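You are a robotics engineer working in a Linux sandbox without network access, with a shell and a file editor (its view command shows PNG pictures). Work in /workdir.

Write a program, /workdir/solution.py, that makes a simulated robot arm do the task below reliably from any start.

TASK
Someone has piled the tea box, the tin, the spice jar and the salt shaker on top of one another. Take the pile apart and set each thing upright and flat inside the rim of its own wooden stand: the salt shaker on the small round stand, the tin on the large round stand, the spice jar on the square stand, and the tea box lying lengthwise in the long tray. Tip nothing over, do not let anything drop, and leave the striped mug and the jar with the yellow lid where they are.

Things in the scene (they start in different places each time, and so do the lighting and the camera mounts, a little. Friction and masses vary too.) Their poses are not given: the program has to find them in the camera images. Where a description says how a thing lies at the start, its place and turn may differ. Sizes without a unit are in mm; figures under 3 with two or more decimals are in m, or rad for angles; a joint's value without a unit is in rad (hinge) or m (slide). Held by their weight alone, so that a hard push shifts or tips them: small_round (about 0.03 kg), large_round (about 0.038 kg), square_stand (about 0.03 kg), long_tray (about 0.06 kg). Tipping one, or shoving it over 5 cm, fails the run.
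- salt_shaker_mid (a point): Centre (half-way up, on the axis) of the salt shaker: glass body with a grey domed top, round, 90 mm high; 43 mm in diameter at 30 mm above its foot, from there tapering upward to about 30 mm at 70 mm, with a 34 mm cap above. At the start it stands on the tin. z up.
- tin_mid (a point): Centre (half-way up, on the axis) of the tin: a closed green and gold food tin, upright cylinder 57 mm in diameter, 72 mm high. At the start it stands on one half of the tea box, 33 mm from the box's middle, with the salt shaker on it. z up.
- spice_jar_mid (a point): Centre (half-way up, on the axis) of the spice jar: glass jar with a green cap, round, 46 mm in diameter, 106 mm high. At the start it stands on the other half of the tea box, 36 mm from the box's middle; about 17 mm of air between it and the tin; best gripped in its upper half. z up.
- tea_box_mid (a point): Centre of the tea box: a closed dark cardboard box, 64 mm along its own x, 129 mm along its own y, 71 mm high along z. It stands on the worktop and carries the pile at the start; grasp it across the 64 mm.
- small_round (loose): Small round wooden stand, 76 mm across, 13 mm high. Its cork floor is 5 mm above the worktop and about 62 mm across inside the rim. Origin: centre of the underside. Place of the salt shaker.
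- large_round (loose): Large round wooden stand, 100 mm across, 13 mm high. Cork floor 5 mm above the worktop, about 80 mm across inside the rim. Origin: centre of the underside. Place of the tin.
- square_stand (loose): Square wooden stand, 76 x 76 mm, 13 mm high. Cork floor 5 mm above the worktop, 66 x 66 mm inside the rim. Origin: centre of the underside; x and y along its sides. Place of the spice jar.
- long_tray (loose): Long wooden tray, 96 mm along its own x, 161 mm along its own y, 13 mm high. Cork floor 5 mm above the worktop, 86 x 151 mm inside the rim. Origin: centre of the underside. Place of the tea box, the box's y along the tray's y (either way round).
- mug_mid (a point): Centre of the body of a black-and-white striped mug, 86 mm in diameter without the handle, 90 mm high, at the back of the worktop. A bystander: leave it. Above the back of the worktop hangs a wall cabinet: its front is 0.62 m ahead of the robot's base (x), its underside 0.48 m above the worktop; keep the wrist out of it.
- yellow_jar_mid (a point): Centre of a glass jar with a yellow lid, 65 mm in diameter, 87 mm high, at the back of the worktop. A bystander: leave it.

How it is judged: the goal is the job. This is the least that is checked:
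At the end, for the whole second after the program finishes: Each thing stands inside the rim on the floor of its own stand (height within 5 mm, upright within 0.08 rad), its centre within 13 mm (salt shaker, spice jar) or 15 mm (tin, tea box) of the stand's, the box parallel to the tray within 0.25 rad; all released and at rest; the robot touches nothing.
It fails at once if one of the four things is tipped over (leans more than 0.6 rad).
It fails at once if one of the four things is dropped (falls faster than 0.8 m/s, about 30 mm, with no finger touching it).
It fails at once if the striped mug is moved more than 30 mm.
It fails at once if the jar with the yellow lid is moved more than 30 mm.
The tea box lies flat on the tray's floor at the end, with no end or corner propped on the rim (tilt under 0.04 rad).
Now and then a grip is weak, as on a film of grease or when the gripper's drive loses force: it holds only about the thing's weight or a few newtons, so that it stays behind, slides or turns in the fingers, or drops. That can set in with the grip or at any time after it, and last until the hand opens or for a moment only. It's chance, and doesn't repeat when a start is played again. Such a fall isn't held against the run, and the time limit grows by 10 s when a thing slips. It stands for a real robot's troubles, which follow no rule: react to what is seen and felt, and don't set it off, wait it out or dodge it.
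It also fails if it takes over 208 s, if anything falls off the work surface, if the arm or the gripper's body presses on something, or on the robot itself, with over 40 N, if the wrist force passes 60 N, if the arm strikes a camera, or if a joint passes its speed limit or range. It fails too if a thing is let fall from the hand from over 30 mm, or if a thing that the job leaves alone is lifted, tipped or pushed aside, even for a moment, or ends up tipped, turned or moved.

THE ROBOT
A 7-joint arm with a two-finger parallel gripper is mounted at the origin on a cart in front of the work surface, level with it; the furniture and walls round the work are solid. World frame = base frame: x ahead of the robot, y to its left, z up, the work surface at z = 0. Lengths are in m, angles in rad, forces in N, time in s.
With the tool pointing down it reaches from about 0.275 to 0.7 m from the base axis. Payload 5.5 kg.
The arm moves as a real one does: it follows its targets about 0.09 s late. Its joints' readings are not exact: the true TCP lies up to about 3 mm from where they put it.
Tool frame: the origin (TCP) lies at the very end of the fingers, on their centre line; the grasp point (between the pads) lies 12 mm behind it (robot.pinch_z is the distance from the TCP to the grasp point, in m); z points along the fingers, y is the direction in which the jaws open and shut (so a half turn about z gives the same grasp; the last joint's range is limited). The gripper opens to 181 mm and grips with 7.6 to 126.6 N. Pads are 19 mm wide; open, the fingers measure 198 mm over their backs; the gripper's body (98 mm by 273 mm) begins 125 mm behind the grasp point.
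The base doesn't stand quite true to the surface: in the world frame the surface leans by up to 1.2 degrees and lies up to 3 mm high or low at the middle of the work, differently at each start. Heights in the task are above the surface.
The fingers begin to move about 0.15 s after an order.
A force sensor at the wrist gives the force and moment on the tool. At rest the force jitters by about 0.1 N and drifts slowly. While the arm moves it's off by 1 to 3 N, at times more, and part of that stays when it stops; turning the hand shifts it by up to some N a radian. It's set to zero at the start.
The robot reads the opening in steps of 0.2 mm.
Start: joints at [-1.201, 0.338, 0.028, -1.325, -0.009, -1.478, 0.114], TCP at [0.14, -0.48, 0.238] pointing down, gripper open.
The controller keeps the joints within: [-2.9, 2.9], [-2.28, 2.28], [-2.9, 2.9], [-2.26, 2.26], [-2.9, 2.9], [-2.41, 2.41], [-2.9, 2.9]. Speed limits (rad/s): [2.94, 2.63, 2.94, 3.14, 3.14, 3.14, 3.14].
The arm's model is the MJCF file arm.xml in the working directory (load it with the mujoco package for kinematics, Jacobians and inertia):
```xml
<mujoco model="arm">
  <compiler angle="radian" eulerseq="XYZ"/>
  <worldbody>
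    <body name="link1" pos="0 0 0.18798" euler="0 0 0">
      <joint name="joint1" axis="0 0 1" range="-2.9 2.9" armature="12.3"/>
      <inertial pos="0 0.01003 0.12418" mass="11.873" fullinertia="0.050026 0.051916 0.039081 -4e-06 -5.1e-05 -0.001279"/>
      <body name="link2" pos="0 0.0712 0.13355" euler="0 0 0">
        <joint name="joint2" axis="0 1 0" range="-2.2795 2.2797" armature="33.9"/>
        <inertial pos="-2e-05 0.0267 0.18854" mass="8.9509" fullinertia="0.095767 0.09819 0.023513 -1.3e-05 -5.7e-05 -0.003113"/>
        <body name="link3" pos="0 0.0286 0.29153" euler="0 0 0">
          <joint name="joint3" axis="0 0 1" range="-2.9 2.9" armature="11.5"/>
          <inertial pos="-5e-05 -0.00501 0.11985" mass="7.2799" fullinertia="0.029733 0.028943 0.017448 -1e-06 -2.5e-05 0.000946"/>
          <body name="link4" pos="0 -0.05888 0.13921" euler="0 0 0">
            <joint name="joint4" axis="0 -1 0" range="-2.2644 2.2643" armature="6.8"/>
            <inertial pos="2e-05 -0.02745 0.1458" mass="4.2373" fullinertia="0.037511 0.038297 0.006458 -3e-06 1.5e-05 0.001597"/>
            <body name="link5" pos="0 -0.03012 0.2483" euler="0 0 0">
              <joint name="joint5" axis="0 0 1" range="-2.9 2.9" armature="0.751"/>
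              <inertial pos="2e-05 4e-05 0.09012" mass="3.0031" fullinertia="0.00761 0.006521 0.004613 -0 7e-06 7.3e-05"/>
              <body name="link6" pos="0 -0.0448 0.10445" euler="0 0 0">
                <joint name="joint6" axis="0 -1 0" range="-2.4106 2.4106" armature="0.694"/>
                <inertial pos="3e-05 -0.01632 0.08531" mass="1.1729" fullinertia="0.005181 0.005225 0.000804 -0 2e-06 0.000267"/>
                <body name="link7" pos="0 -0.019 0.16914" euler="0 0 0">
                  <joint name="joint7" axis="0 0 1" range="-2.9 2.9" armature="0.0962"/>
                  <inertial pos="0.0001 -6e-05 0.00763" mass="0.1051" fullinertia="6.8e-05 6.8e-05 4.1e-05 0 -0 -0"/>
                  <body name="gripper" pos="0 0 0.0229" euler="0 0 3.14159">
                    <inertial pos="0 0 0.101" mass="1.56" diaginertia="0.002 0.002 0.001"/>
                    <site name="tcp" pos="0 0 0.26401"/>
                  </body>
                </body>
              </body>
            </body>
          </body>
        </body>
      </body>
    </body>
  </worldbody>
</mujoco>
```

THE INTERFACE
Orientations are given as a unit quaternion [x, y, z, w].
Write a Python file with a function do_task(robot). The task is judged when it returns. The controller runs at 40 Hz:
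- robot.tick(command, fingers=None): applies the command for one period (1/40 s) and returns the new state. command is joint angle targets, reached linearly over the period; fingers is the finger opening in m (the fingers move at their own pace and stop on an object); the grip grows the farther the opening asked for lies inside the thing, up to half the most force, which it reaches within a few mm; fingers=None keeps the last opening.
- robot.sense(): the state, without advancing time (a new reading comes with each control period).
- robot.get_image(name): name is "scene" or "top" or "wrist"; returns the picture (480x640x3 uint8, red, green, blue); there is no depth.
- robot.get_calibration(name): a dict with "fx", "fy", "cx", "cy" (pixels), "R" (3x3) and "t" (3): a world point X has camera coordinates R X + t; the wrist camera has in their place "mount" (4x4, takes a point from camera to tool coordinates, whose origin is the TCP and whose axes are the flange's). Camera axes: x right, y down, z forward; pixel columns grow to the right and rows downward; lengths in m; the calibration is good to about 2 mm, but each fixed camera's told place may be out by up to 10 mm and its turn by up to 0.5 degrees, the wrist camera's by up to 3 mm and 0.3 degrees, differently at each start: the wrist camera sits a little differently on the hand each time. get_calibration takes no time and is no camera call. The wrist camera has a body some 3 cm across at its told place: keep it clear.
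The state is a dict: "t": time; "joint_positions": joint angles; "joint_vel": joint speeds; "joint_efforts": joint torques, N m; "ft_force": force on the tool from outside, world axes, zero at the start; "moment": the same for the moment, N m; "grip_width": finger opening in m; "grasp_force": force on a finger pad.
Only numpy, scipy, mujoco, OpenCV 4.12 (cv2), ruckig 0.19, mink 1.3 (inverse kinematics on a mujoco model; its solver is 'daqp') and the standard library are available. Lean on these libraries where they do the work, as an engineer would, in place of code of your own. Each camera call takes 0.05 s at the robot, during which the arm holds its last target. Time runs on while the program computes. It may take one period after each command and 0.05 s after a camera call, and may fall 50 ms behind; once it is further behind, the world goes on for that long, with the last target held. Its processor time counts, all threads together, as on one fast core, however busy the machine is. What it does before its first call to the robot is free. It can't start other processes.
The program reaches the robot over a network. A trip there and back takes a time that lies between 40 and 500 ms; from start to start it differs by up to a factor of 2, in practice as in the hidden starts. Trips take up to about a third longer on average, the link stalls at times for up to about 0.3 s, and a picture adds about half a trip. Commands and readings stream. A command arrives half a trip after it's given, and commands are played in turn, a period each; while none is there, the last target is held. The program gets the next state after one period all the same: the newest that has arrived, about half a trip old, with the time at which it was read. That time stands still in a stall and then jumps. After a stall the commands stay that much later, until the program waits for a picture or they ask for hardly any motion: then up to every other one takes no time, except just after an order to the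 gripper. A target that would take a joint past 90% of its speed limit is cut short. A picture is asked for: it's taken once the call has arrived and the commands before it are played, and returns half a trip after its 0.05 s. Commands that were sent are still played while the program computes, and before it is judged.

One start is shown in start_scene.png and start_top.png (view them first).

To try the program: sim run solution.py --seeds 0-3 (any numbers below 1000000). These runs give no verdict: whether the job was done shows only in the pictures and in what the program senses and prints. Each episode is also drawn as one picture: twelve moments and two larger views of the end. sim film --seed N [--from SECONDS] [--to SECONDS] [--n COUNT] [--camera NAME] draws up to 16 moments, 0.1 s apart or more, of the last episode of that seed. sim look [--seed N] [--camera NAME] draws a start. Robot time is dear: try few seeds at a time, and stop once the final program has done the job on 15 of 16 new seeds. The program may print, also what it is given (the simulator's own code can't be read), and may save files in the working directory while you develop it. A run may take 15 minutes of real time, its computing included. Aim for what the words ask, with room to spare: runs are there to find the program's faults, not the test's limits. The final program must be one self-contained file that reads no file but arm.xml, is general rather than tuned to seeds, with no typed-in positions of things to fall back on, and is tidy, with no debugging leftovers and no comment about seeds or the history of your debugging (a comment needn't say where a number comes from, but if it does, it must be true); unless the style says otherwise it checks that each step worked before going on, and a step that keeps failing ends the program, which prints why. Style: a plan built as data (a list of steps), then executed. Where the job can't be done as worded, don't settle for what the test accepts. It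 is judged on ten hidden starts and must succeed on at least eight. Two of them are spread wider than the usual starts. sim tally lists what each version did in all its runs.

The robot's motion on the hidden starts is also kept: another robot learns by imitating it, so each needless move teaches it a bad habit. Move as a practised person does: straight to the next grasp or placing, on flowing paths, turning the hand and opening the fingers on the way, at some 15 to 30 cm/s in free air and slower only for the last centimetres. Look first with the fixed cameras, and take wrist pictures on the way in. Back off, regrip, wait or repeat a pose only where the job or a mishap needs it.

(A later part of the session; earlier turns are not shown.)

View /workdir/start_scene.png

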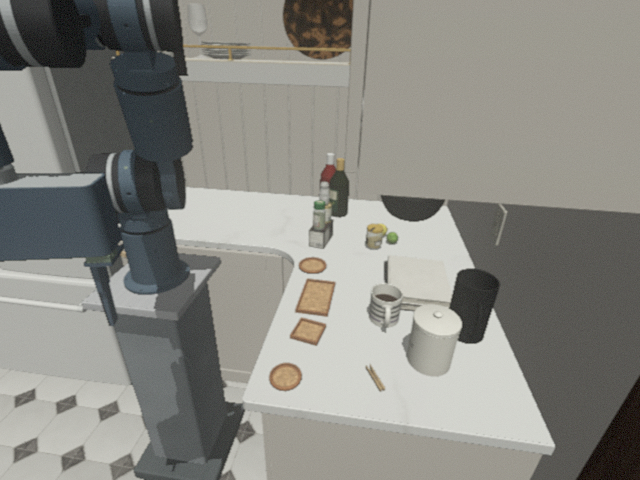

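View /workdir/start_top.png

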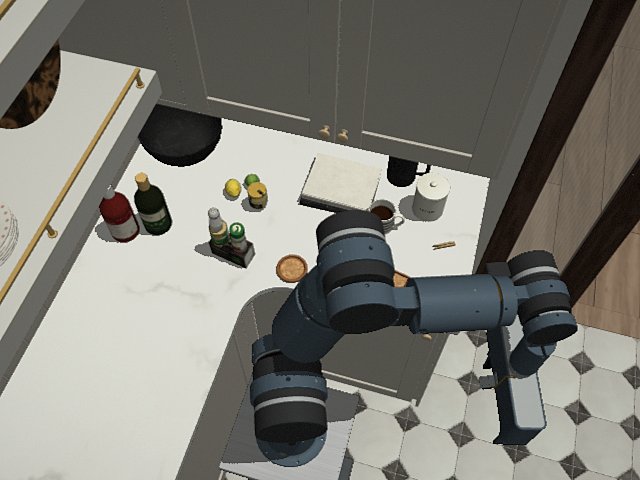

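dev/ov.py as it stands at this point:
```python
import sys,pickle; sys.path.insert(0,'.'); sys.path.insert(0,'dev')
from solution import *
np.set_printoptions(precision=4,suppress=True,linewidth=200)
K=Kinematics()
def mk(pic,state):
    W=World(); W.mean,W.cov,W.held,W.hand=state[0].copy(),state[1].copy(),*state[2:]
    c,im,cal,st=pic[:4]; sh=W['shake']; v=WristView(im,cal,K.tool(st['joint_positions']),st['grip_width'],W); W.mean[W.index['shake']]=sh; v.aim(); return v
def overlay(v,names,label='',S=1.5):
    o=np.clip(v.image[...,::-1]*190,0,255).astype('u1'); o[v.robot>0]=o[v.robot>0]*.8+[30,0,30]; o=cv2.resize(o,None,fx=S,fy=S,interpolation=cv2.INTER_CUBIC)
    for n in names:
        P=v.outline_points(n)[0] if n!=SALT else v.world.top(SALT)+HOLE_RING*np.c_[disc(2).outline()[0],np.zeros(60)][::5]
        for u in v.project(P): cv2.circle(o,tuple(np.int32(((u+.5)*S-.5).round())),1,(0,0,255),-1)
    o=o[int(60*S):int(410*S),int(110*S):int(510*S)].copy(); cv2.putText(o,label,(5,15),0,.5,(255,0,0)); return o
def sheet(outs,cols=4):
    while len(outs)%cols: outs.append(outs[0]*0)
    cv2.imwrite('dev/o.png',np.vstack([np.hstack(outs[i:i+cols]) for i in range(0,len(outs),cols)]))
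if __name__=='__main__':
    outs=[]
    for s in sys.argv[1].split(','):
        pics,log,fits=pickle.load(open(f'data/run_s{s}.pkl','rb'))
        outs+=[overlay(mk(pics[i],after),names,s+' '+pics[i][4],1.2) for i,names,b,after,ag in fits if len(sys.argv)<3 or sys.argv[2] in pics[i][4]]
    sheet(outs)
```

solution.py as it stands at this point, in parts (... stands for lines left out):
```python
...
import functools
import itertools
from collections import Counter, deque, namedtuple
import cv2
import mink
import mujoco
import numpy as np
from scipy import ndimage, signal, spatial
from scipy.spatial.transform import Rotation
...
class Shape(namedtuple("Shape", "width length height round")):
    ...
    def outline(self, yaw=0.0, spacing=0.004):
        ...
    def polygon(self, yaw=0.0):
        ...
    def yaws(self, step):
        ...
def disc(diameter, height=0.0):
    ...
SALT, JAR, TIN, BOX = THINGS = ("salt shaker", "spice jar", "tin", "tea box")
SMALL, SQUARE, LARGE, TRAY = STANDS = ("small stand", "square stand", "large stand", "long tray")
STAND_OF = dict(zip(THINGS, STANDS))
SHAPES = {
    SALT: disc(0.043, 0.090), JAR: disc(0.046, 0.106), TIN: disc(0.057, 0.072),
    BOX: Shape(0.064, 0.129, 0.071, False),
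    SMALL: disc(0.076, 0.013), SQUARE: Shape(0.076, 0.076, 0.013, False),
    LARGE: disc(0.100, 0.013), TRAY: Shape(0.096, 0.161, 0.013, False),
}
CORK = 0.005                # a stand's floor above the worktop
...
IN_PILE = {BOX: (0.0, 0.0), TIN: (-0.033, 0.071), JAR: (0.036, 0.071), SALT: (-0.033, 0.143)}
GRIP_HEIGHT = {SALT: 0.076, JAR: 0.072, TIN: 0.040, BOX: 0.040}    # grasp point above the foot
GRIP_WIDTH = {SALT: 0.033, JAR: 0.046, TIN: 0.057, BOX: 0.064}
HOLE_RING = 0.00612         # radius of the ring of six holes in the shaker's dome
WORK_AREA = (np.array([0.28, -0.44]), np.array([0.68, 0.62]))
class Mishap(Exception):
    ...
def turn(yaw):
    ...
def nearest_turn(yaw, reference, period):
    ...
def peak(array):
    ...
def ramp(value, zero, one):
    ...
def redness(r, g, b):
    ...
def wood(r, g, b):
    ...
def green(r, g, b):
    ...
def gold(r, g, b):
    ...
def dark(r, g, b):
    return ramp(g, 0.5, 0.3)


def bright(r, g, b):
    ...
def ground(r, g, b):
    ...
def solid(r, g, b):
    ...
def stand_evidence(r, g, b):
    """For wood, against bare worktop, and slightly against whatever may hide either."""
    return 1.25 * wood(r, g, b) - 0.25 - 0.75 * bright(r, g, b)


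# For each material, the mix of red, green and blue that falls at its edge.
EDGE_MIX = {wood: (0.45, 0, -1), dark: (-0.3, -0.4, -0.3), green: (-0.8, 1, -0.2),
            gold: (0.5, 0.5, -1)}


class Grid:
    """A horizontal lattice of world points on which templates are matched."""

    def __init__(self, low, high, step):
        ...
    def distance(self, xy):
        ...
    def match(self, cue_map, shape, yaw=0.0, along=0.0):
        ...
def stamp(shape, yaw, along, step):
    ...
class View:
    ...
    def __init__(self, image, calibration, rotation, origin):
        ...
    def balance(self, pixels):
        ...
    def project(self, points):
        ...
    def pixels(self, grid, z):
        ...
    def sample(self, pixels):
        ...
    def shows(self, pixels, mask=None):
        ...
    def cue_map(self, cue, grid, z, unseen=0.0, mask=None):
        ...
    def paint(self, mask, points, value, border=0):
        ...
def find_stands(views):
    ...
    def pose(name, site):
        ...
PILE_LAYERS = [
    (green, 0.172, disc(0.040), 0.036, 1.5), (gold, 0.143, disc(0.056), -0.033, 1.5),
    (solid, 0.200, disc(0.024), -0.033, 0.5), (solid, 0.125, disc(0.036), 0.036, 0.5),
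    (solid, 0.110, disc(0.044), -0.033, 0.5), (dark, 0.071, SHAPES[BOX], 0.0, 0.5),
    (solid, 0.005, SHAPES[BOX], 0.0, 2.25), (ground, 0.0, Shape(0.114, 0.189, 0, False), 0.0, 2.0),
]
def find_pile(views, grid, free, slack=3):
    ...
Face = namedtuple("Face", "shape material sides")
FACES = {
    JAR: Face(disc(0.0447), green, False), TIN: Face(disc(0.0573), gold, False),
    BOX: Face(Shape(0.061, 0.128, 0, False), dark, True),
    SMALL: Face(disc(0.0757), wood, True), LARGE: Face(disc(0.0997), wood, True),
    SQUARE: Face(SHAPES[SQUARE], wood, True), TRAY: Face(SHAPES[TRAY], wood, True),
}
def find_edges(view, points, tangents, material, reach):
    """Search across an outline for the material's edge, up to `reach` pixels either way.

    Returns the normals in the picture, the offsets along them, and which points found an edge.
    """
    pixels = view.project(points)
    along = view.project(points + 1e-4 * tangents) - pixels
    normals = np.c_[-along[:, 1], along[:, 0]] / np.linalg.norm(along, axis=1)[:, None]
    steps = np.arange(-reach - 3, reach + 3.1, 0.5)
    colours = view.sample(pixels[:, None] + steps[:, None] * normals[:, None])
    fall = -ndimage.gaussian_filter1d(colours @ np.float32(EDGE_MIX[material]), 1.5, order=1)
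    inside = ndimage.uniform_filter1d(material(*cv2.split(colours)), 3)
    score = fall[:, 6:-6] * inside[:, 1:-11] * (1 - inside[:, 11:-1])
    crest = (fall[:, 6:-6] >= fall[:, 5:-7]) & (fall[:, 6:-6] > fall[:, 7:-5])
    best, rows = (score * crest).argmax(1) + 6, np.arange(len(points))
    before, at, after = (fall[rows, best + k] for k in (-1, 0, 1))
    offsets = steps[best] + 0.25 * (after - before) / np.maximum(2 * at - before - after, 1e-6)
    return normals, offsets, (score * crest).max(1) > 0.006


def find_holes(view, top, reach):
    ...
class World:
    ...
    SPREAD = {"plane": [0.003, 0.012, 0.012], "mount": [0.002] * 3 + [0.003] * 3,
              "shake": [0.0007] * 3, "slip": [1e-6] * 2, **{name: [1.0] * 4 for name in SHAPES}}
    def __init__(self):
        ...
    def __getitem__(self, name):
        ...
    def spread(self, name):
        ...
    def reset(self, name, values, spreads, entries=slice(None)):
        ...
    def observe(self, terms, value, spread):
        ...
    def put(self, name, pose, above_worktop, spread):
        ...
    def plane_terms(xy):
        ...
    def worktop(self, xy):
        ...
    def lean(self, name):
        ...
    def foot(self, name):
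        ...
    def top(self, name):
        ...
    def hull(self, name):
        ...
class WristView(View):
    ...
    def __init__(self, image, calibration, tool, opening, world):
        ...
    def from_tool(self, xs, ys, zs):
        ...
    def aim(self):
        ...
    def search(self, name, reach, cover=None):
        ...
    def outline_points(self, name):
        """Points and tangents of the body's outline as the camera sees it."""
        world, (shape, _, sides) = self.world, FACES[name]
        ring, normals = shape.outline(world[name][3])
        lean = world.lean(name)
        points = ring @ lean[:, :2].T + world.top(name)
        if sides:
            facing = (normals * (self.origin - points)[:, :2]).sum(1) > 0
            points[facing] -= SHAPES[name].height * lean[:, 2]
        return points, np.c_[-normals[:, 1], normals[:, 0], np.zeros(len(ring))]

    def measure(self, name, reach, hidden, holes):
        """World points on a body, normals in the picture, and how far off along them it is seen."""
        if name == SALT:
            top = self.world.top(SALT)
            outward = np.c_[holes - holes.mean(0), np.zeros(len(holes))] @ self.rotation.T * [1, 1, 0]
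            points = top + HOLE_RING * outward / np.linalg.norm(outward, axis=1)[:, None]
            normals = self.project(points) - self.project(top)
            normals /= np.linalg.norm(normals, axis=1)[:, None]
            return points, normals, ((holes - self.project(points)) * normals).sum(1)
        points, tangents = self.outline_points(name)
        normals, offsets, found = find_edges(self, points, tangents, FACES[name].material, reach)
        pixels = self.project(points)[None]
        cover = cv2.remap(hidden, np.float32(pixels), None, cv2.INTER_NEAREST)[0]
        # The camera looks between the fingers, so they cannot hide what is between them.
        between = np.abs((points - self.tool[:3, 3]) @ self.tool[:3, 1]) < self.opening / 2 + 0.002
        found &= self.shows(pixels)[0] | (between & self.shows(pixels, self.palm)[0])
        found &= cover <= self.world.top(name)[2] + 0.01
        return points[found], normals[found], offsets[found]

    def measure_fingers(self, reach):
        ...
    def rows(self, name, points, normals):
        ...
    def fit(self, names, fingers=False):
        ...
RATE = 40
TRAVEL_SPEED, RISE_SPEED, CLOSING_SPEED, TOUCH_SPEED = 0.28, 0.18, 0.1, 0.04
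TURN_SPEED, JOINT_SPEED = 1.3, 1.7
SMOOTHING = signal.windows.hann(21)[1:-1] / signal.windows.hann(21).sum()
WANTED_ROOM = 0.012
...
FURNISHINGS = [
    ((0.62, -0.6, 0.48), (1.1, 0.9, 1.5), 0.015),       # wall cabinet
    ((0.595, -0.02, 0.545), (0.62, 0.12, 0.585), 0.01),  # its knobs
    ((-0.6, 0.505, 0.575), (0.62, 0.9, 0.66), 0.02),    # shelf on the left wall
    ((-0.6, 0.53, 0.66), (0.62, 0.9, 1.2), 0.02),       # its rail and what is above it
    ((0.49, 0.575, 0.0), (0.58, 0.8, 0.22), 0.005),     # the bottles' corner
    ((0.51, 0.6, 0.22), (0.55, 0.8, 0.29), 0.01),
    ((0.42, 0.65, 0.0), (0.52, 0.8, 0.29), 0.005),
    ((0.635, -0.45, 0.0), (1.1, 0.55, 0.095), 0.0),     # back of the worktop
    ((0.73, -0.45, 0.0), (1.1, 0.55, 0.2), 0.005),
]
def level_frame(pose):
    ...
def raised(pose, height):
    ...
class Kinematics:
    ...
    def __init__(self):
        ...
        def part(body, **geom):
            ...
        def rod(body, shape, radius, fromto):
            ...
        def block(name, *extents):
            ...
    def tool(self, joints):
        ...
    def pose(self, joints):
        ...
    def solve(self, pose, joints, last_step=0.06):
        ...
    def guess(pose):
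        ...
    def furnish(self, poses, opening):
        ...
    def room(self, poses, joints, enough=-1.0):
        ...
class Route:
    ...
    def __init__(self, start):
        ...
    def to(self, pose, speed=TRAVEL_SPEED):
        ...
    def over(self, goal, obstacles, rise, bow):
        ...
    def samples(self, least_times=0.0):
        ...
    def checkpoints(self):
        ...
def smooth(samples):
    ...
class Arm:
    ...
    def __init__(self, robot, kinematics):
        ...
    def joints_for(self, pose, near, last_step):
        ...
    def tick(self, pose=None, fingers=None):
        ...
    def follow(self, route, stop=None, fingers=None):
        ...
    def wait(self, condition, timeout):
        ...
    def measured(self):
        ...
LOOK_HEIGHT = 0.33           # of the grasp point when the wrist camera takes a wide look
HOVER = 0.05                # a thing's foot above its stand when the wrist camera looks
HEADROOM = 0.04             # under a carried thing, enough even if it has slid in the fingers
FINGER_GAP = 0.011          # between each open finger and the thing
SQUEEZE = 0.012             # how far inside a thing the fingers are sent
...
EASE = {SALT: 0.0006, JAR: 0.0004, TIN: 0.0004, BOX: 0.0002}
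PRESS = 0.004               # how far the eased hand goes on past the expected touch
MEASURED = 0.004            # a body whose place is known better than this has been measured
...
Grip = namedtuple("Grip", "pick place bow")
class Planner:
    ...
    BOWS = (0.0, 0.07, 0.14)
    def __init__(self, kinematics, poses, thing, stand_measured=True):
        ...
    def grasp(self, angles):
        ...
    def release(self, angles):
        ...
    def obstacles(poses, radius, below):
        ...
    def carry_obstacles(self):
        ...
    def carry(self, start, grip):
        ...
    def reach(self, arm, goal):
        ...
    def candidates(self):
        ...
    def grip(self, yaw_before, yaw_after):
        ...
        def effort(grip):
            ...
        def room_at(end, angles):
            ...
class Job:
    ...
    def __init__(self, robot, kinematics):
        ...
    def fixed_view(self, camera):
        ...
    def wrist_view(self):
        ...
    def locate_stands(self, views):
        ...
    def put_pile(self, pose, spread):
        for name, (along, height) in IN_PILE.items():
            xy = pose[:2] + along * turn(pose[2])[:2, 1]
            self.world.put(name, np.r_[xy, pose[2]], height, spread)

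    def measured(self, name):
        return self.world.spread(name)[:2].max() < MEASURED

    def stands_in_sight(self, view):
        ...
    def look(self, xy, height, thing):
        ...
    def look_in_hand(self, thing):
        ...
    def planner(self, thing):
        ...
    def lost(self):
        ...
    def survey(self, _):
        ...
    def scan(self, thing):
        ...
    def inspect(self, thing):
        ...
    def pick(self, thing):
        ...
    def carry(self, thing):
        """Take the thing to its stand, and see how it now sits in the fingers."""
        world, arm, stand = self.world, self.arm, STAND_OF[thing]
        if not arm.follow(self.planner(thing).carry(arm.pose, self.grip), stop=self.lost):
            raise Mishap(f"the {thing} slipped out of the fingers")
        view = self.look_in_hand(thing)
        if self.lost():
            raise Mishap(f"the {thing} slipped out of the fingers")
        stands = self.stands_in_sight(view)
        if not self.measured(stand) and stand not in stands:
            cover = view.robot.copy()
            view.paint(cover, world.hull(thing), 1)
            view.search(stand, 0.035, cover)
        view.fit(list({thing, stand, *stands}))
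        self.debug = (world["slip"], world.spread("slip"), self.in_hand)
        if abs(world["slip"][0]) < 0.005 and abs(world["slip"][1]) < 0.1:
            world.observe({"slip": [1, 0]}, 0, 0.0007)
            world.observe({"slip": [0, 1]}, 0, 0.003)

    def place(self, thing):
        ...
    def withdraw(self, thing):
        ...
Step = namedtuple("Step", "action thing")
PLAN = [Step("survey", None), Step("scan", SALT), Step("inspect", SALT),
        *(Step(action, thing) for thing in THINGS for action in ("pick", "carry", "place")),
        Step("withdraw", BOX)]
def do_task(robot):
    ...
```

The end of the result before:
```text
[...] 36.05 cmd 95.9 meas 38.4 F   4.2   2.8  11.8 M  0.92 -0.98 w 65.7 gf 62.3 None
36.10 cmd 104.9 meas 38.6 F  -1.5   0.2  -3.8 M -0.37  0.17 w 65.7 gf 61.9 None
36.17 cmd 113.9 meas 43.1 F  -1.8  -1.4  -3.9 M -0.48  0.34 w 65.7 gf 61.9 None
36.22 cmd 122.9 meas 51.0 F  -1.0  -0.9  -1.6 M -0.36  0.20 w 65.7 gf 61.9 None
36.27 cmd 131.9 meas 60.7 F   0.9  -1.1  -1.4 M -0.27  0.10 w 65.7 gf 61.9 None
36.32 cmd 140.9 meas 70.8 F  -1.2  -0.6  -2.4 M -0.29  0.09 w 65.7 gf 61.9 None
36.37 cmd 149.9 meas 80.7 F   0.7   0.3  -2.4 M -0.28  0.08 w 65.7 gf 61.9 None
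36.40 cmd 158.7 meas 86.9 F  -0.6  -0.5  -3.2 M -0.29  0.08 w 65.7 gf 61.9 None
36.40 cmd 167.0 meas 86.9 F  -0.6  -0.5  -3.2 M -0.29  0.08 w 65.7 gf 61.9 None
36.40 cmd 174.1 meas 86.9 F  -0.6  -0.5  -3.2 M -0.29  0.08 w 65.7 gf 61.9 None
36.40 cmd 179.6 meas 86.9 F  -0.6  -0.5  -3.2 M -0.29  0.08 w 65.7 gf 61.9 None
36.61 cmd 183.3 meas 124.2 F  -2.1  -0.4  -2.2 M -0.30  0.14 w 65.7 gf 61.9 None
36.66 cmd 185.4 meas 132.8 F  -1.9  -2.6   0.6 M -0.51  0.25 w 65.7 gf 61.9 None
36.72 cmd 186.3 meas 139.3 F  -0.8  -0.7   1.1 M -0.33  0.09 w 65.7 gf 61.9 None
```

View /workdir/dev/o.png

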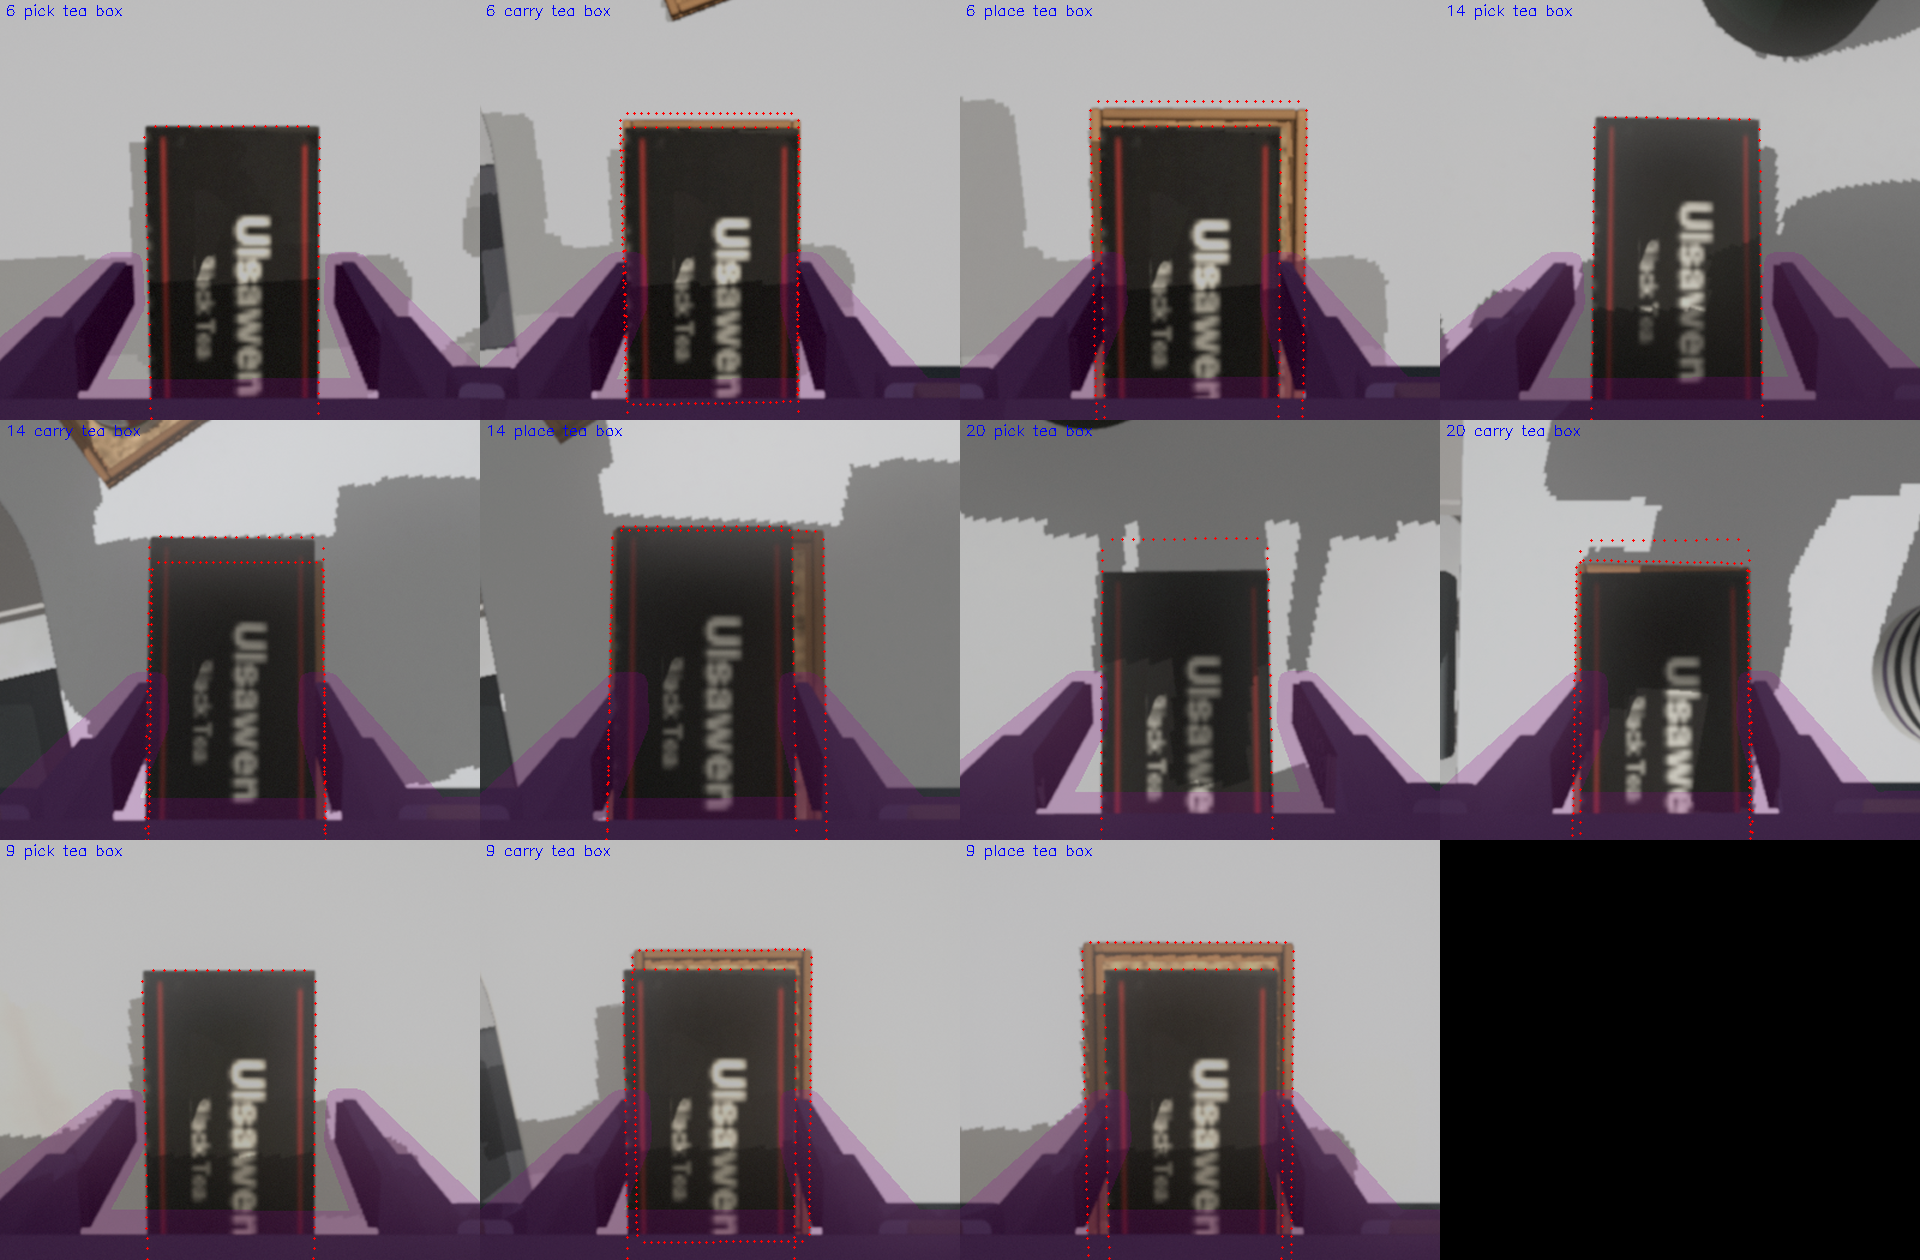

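```bash
cd /workdir; python dev/ov.py 14,20 ; python - <<'E'
import cv2
o=cv2.imread('/workdir/dev/o.png'); cv2.imwrite('/workdir/dev/o.png',cv2.resize(o,None,fx=.85,fy=.85,interpolation=cv2.INTER_AREA))
E
```

View /workdir/dev/o.png

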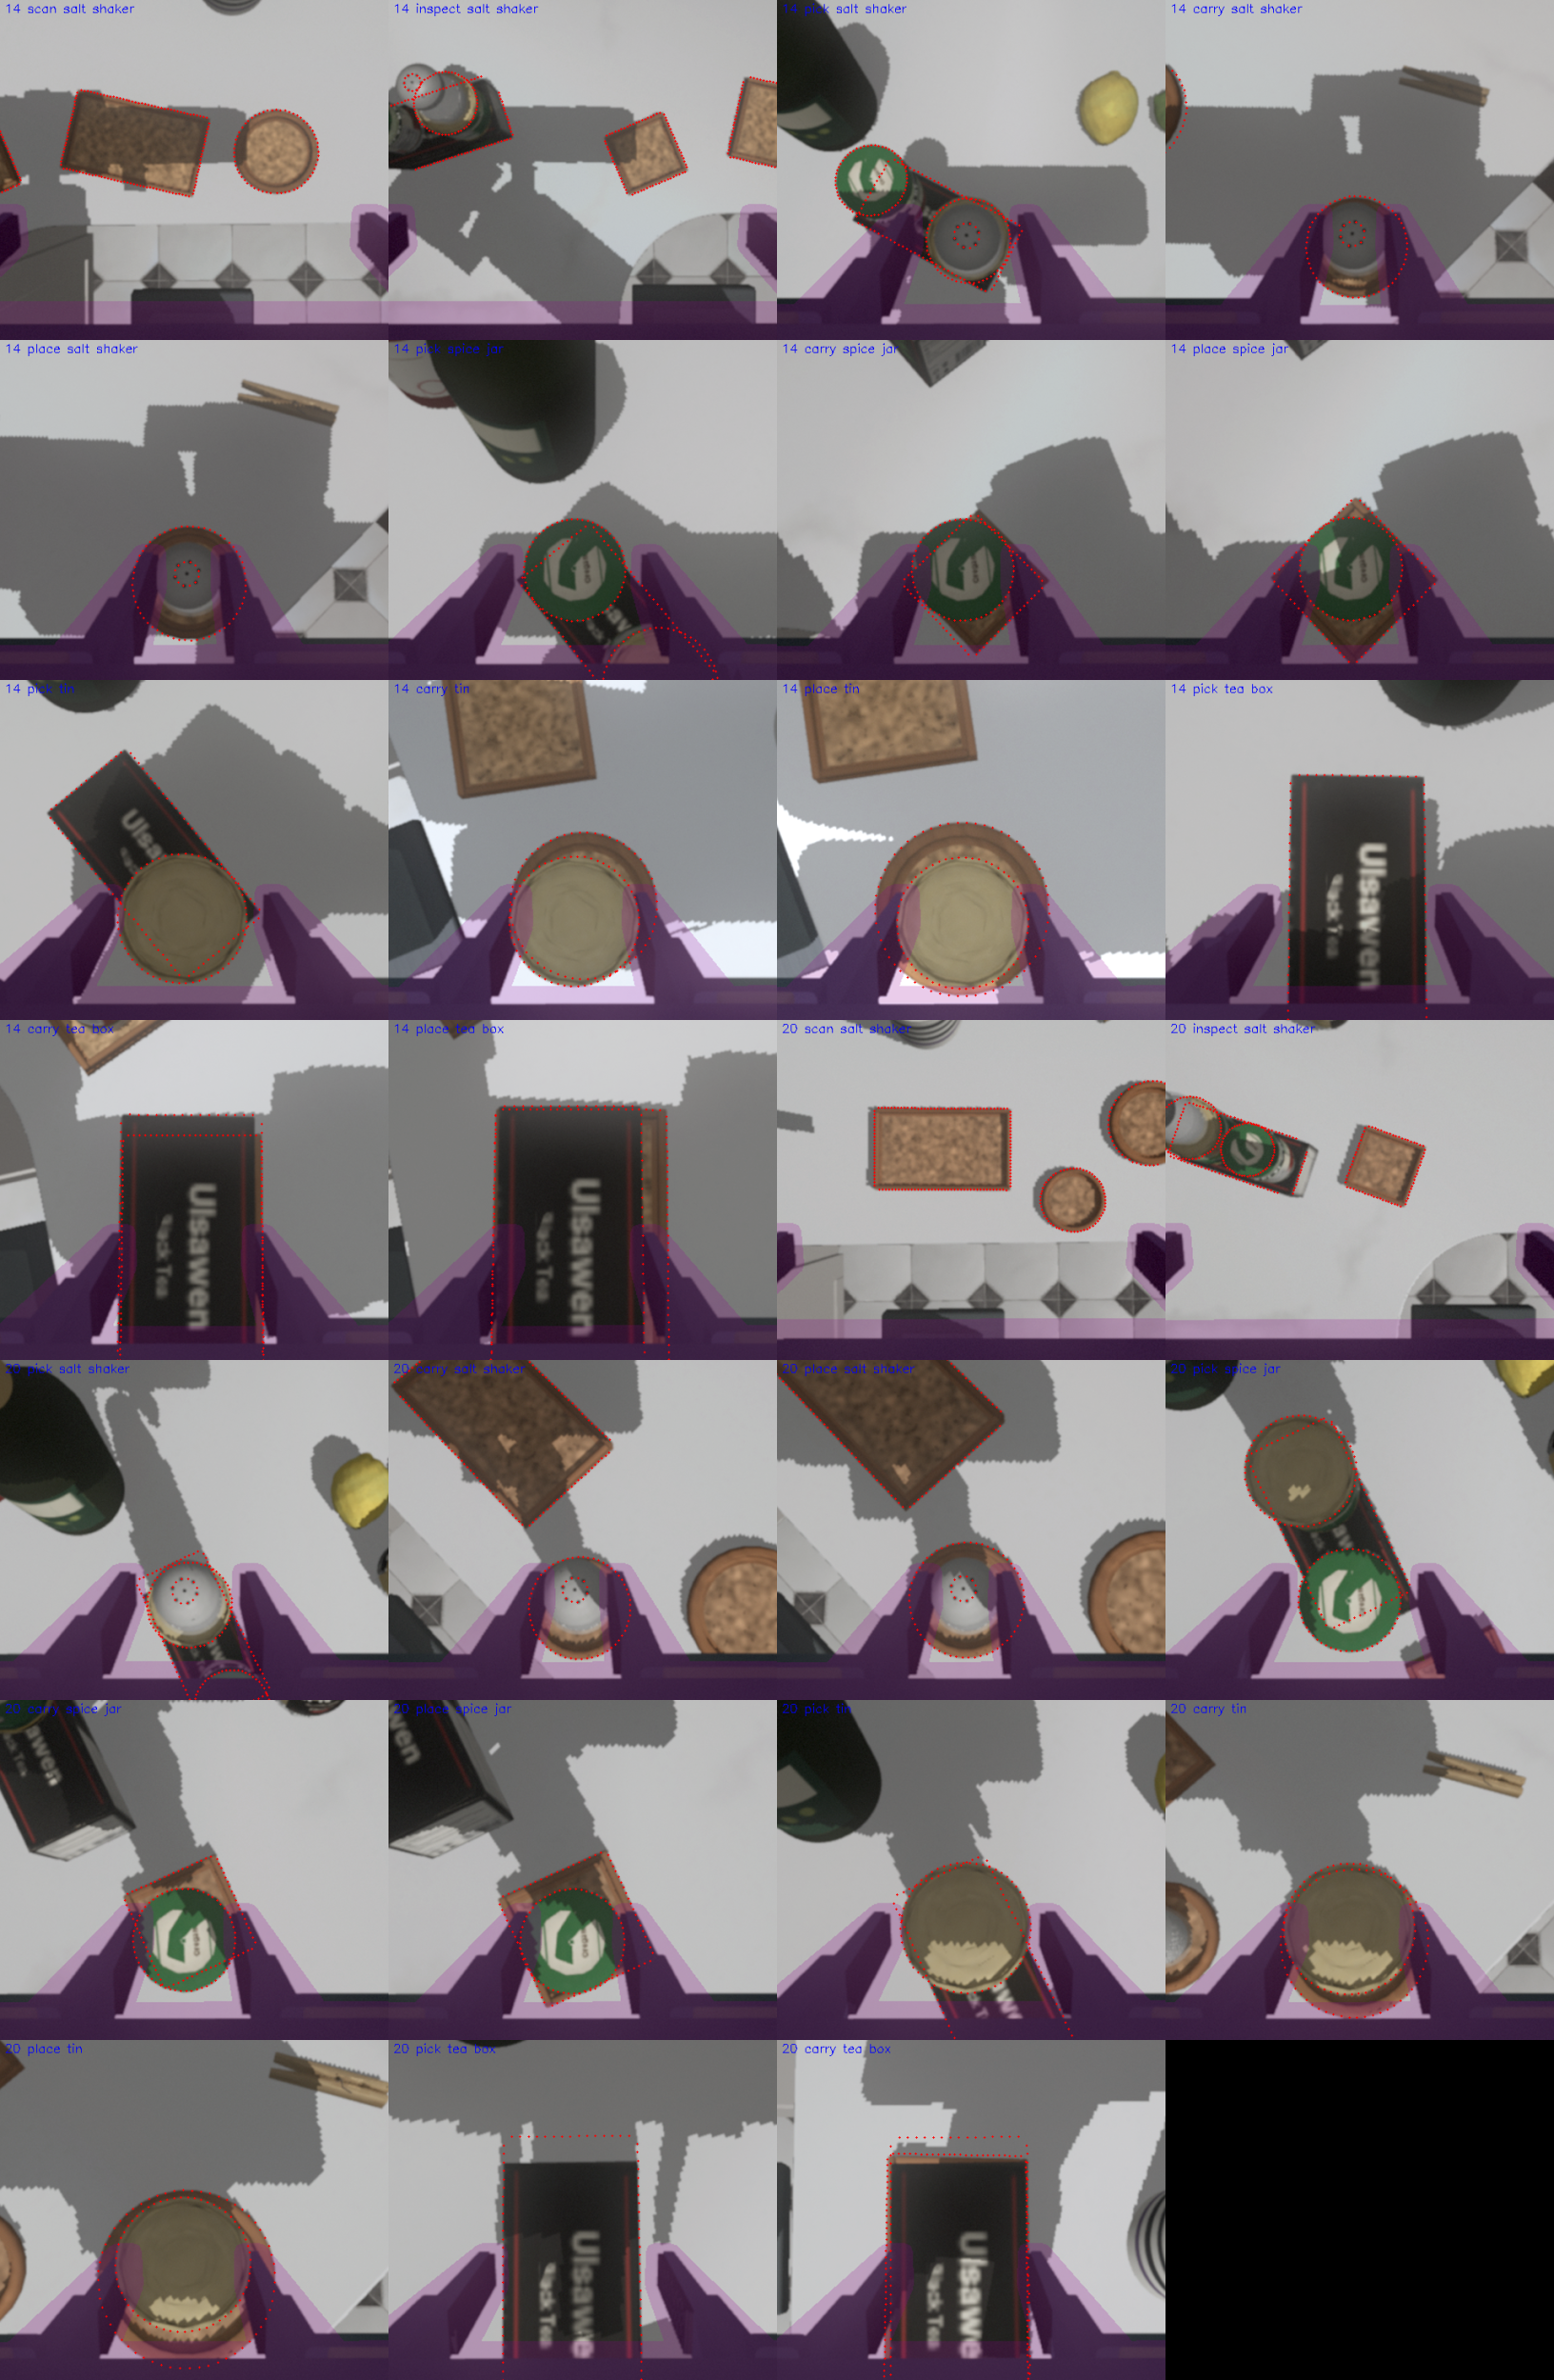

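```bash
cd /workdir; cat > dev/replay.py <<'E'
import sys,pickle; sys.path.insert(0,'.'); sys.path.insert(0,'dev')
import solution as S, ov
from solution import *
np.set_printoptions(precision=1,suppress=True,linewidth=200)
class Done(Exception): pass
class R:
    pinch_z=.0115
    def __init__(s,pics,log): s.pics,s.log=pics,log; s.k=-1; s.i=0; s.st=pics[0][3]; s.step=''
    def sense(s): return s.st
    def get_image(s,c):
        s.k+=1
        while s.k<len(s.pics) and s.pics[s.k][0]!=c: s.k+=1
        if s.k>=len(s.pics): raise Done
        p=s.pics[s.k]; s.st=p[3]; s.i=p[5]; return p[1]
    def get_calibration(s,c): return s.pics[s.k][2]
    def tick(s,q,f=None):
        if s.i<len(s.log) and s.log[s.i][0]==s.pics[s.k][4] and (s.k+1>=len(s.pics) or s.i<s.pics[s.k+1][5]): s.st=s.log[s.i][3]; s.i+=1
        return s.st
def follow(self,route,*a,**k):
    self.pose=route.poses[-1]; self.joints=self.kinematics.solve(self.pose,self.kinematics.guess(self.pose),.01); return True
Arm.follow=follow
outs=[]; _fit=WristView.fit; label=['']; AG={}
def fit(self,names,*a,**k):
    ag=_fit(self,names,*a,**k); AG.update(ag)
    if SHOW and SHOW in label[0]: outs.append(ov.overlay(self,names,label[0],1.2))
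    return ag
WristView.fit=fit; SHOW=sys.argv[2] if len(sys.argv)>2 else None
if len(sys.argv)>3: exec(sys.argv[3])
K=Kinematics(); errs={t:[] for t in THINGS}
for f in sys.argv[1].split(','):
    pics,log,_=pickle.load(open('keep/%s.pkl'%f if f[0].isalpha() else 'data/run_s%s.pkl'%f,'rb')); r=R(pics,log); j=Job(r,K); out=f
    try:
      for st in PLAN:
        label[0]='%s %s %s'%(f,*st[:2]); r.step='%s %s'%st[:2]; th=st.thing
        if st.action=='scan' and not any(p[4].startswith('scan') for p in pics): continue
        if st.action=='place':
            L=[(K.pose(l[3]['joint_positions'])[2],l[3]['ft_force'][2]-r.st['ft_force'][2]) for l in log if l[0]==r.step]; c=[z for z,F in L if F>5]
            pred=j.world[STAND_OF[th]][2]+CORK-(j.world.foot(th)[2]-j.arm.measured()[2])
            if c: errs[th].append((c[0]-pred)*1e3)
            out+=' touch %s'%('%4.1f'%errs[th][-1] if c else '  - ')
        getattr(j,st.action)(th)
        if st.action=='pick': out+=' | %s hand %s'%(th[:3],(j.in_hand[[0,2]]+[0,GRIP_HEIGHT[th]])*1e3)
        if st.action=='carry': out+=' slip %s ag %.2f'%(j.seen_slip*[1e3,100],AG[th])
    except Done: pass
    except Mishap as e: out+=str(e)
    print(out)
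print({t:(round(np.mean(e),1).item(),round(np.std(e),1).item()) for t,e in errs.items() if e})
if outs: ov.sheet(outs)
E
python - <<'E'
exec(open('dev/ed.py').read())
rep("gold: (0.5, 0.5, -1)}","gold: (-0.45, 1, -0.55)}")
rep(".max(1) > 0.006",".max(1) > 0.003")
rep('''            points[facing] -= SHAPES[name].height * lean[:, 2]
        return points, np.c_[-normals[:, 1], normals[:, 0], np.zeros(len(ring))]''','''            points[facing] -= SHAPES[name].height * lean[:, 2]
            if name == BOX:     # its ends carry light labels and so show no clean edge
                keep = ~facing | (np.abs(normals @ turn(world[BOX][3])[:2, 1]) < 0.5)
                points, normals = points[keep], normals[keep]
        return points, np.c_[-normals[:, 1], normals[:, 0], np.zeros(len(points))]''')
rep('''            self.world.put(name, np.r_[xy, pose[2]], height, spread)
''','''            self.world.put(name, np.r_[xy, pose[2]], height, spread)
        for name in (JAR, TIN):
            lengthwise = np.r_[turn(pose[2])[:, 1], 0]
            self.world.observe({name: lengthwise, BOX: -lengthwise}, IN_PILE[name][0], 0.0015)
''')
rep('''        self.debug = (world["slip"], world.spread("slip"), self.in_hand)
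''','''        self.seen_slip = self.debug = world["slip"]
''')
rep('''        points, tangents = self.outline_points(name)
        normals, offsets, found = find_edges(self, points, tangents, FACES[name].material, reach)
''','''        points, tangents = self.outline_points(name)
        normals, offsets, found = find_edges(self, points, tangents, FACES[name].material, reach)
''')
rep('''    return ramp(g, 0.5, 0.3)
''','''    return ramp(g, 0.5, 0.3) * (1 - 0.8 * wood(r, g, b))
''')
done()
E
export OMP_NUM_THREADS=1; A=b0,b1,b6,b9,b14,b20; python dev/replay.py $A tin; python dev/replay.py $A '' 'World.SPREAD["shake"]=[.0015]*3';
```

View /workdir/dev/o.png

```text
b0 | sal hand [-0.4  0.2] slip [-1.7 -2. ] ag 1.00 touch  0.1 | spi hand [-0.3 -2. ] slip [ 1.1 -2.3] ag 0.98 touch -0.9 | tin hand [-0.9  0.1] slip [-2.  -6.9] ag 0.80 touch  3.7 | tea hand [-0.1 -0.7] slip [ 1.6 -1.8] ag 0.50 touch   - 
b1 | sal hand [-0.7  0.7] slip [-2.5  2.1] ag 1.00 touch  2.7 | spi hand [-0.3 -0.3] slip [0.8 3.1] ag 1.00 touch -2.9 | tin hand [ 0.3 -0.8] slip [ 1.8 -2. ] ag 0.90 touch  0.8 | tea hand [ 0.4 -0. ] slip [-0.3  1.7] ag 0.53 touch -1.3
b6 | sal hand [-0.3 -5.3] slip [1.1 4.5] ag 1.00 touch  0.9 | spi hand [ 0.6 -3.6] slip [ 4.4 -6. ] ag 1.00 touch  0.7 | tin hand [-0.3 -1.4] slip [ 2.4 -4.1] ag 0.85 touch  3.4 | tea hand [ 0.9 -2.4] slip [ 3.7 -0.5] ag 0.50 touch -2.1
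b9 | sal hand [-0.8 -2.5] slip [-4.  -4.2] ag 1.00 touch  2.6 | spi hand [-1.  -1.5] slip [ 0.6 -3.9] ag 0.97 touch -2.5 | tin hand [-1.2 -1.1] slip [-0.6 -1.8] ag 0.77 touch  1.0 | tea hand [ 3.  -0.9] slip [-1.2 -1.1] ag 0.47 touch -1.4
b14 | sal hand [ 0.2 -6.8] slip [-0.8  4.8] ag 1.00 touch -4.3 | spi hand [ 0.4 -1. ] slip [1.  2.4] ag 0.80 touch -1.2 | tin hand [ 0.6 -1.2] slip [ 0.6 -1.9] ag 0.92 touch -1.5 | tea hand [ 1.2 -1.9] slip [0.4 0.7] ag 0.52 touch  0.6
b20the tin cannot be made out in the pile
{'salt shaker': (0.4, 2.6), 'spice jar': (-1.3, 1.3), 'tin': (1.5, 1.9), 'tea box': (-1.1, 1.0)}
b0 | sal hand [-0.4 -1.8] slip [-0.7 -2.9] ag 1.00 touch -0.4 | spi hand [ 0.5 -3.4] slip [ 1.6 -4.4] ag 0.98 touch -0.5 | tin hand [-0.3 -1.2] slip [-0.7 -8. ] ag 0.83 touch  4.1 | tea hand [ 1.  -2.1] slip [ 1.8 -2.2] ag 0.50 touch   - 
b1 | sal hand [-0.1 -0.7] slip [-2.2  2. ] ag 1.00 touch  2.5 | spi hand [ 0.5 -1.5] slip [1.8 4.4] ag 1.00 touch -3.0 | tin hand [ 0.9 -1.8] slip [ 2.  -1.8] ag 1.00 touch  0.8 | tea hand [ 0.6 -1. ] slip [0.2 1.7] ag 0.53 touch -1.4
b6 | sal hand [ 1.  -1.3] slip [-1.4 -4.5] ag 1.00 touch -1.2 | spi hand [3.4 0.4] slip [ 3.5 -5.7] ag 1.00 touch -0.2 | tin hand [1.8 1.3] slip [ 2.6 -9.1] ag 0.87 touch  0.3 | tea hand [3.3 0.1] slip [ 3.1 -0.5] ag 0.50 touch -4.4
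b9 | sal hand [-1.  -4.7] slip [-3.  -4.4] ag 1.00 touch  1.6 | spi hand [-1.  -3.1] slip [ 0.9 -3.7] ag 0.97 touch -1.3 | tin hand [-0.8 -3.1] slip [ 0.7 -4.5] ag 0.75 touch  1.6 | tea hand [ 3.2 -2.5] slip [-0.8  0.7] ag 0.47 touch -0.6
b14 | sal hand [ 0.9 -8.5] slip [-0.   1.5] ag 1.00 touch -4.2 | spi hand [ 1.4 -2.7] slip [1.6 1.2] ag 0.80 touch -1.3 | tin hand [ 0.9 -2.6] slip [ 1.8 -2.9] ag 0.95 touch -1.3 | tea hand [ 1.9 -3.2] slip [0.7 0.6] ag 0.52 touch  1.0
b20the tin cannot be made out in the pile
{'salt shaker': (-0.3, 2.3), 'spice jar': (-1.3, 1.0), 'tin': (1.1, 1.8), 'tea box': (-1.3, 2.0)}
```

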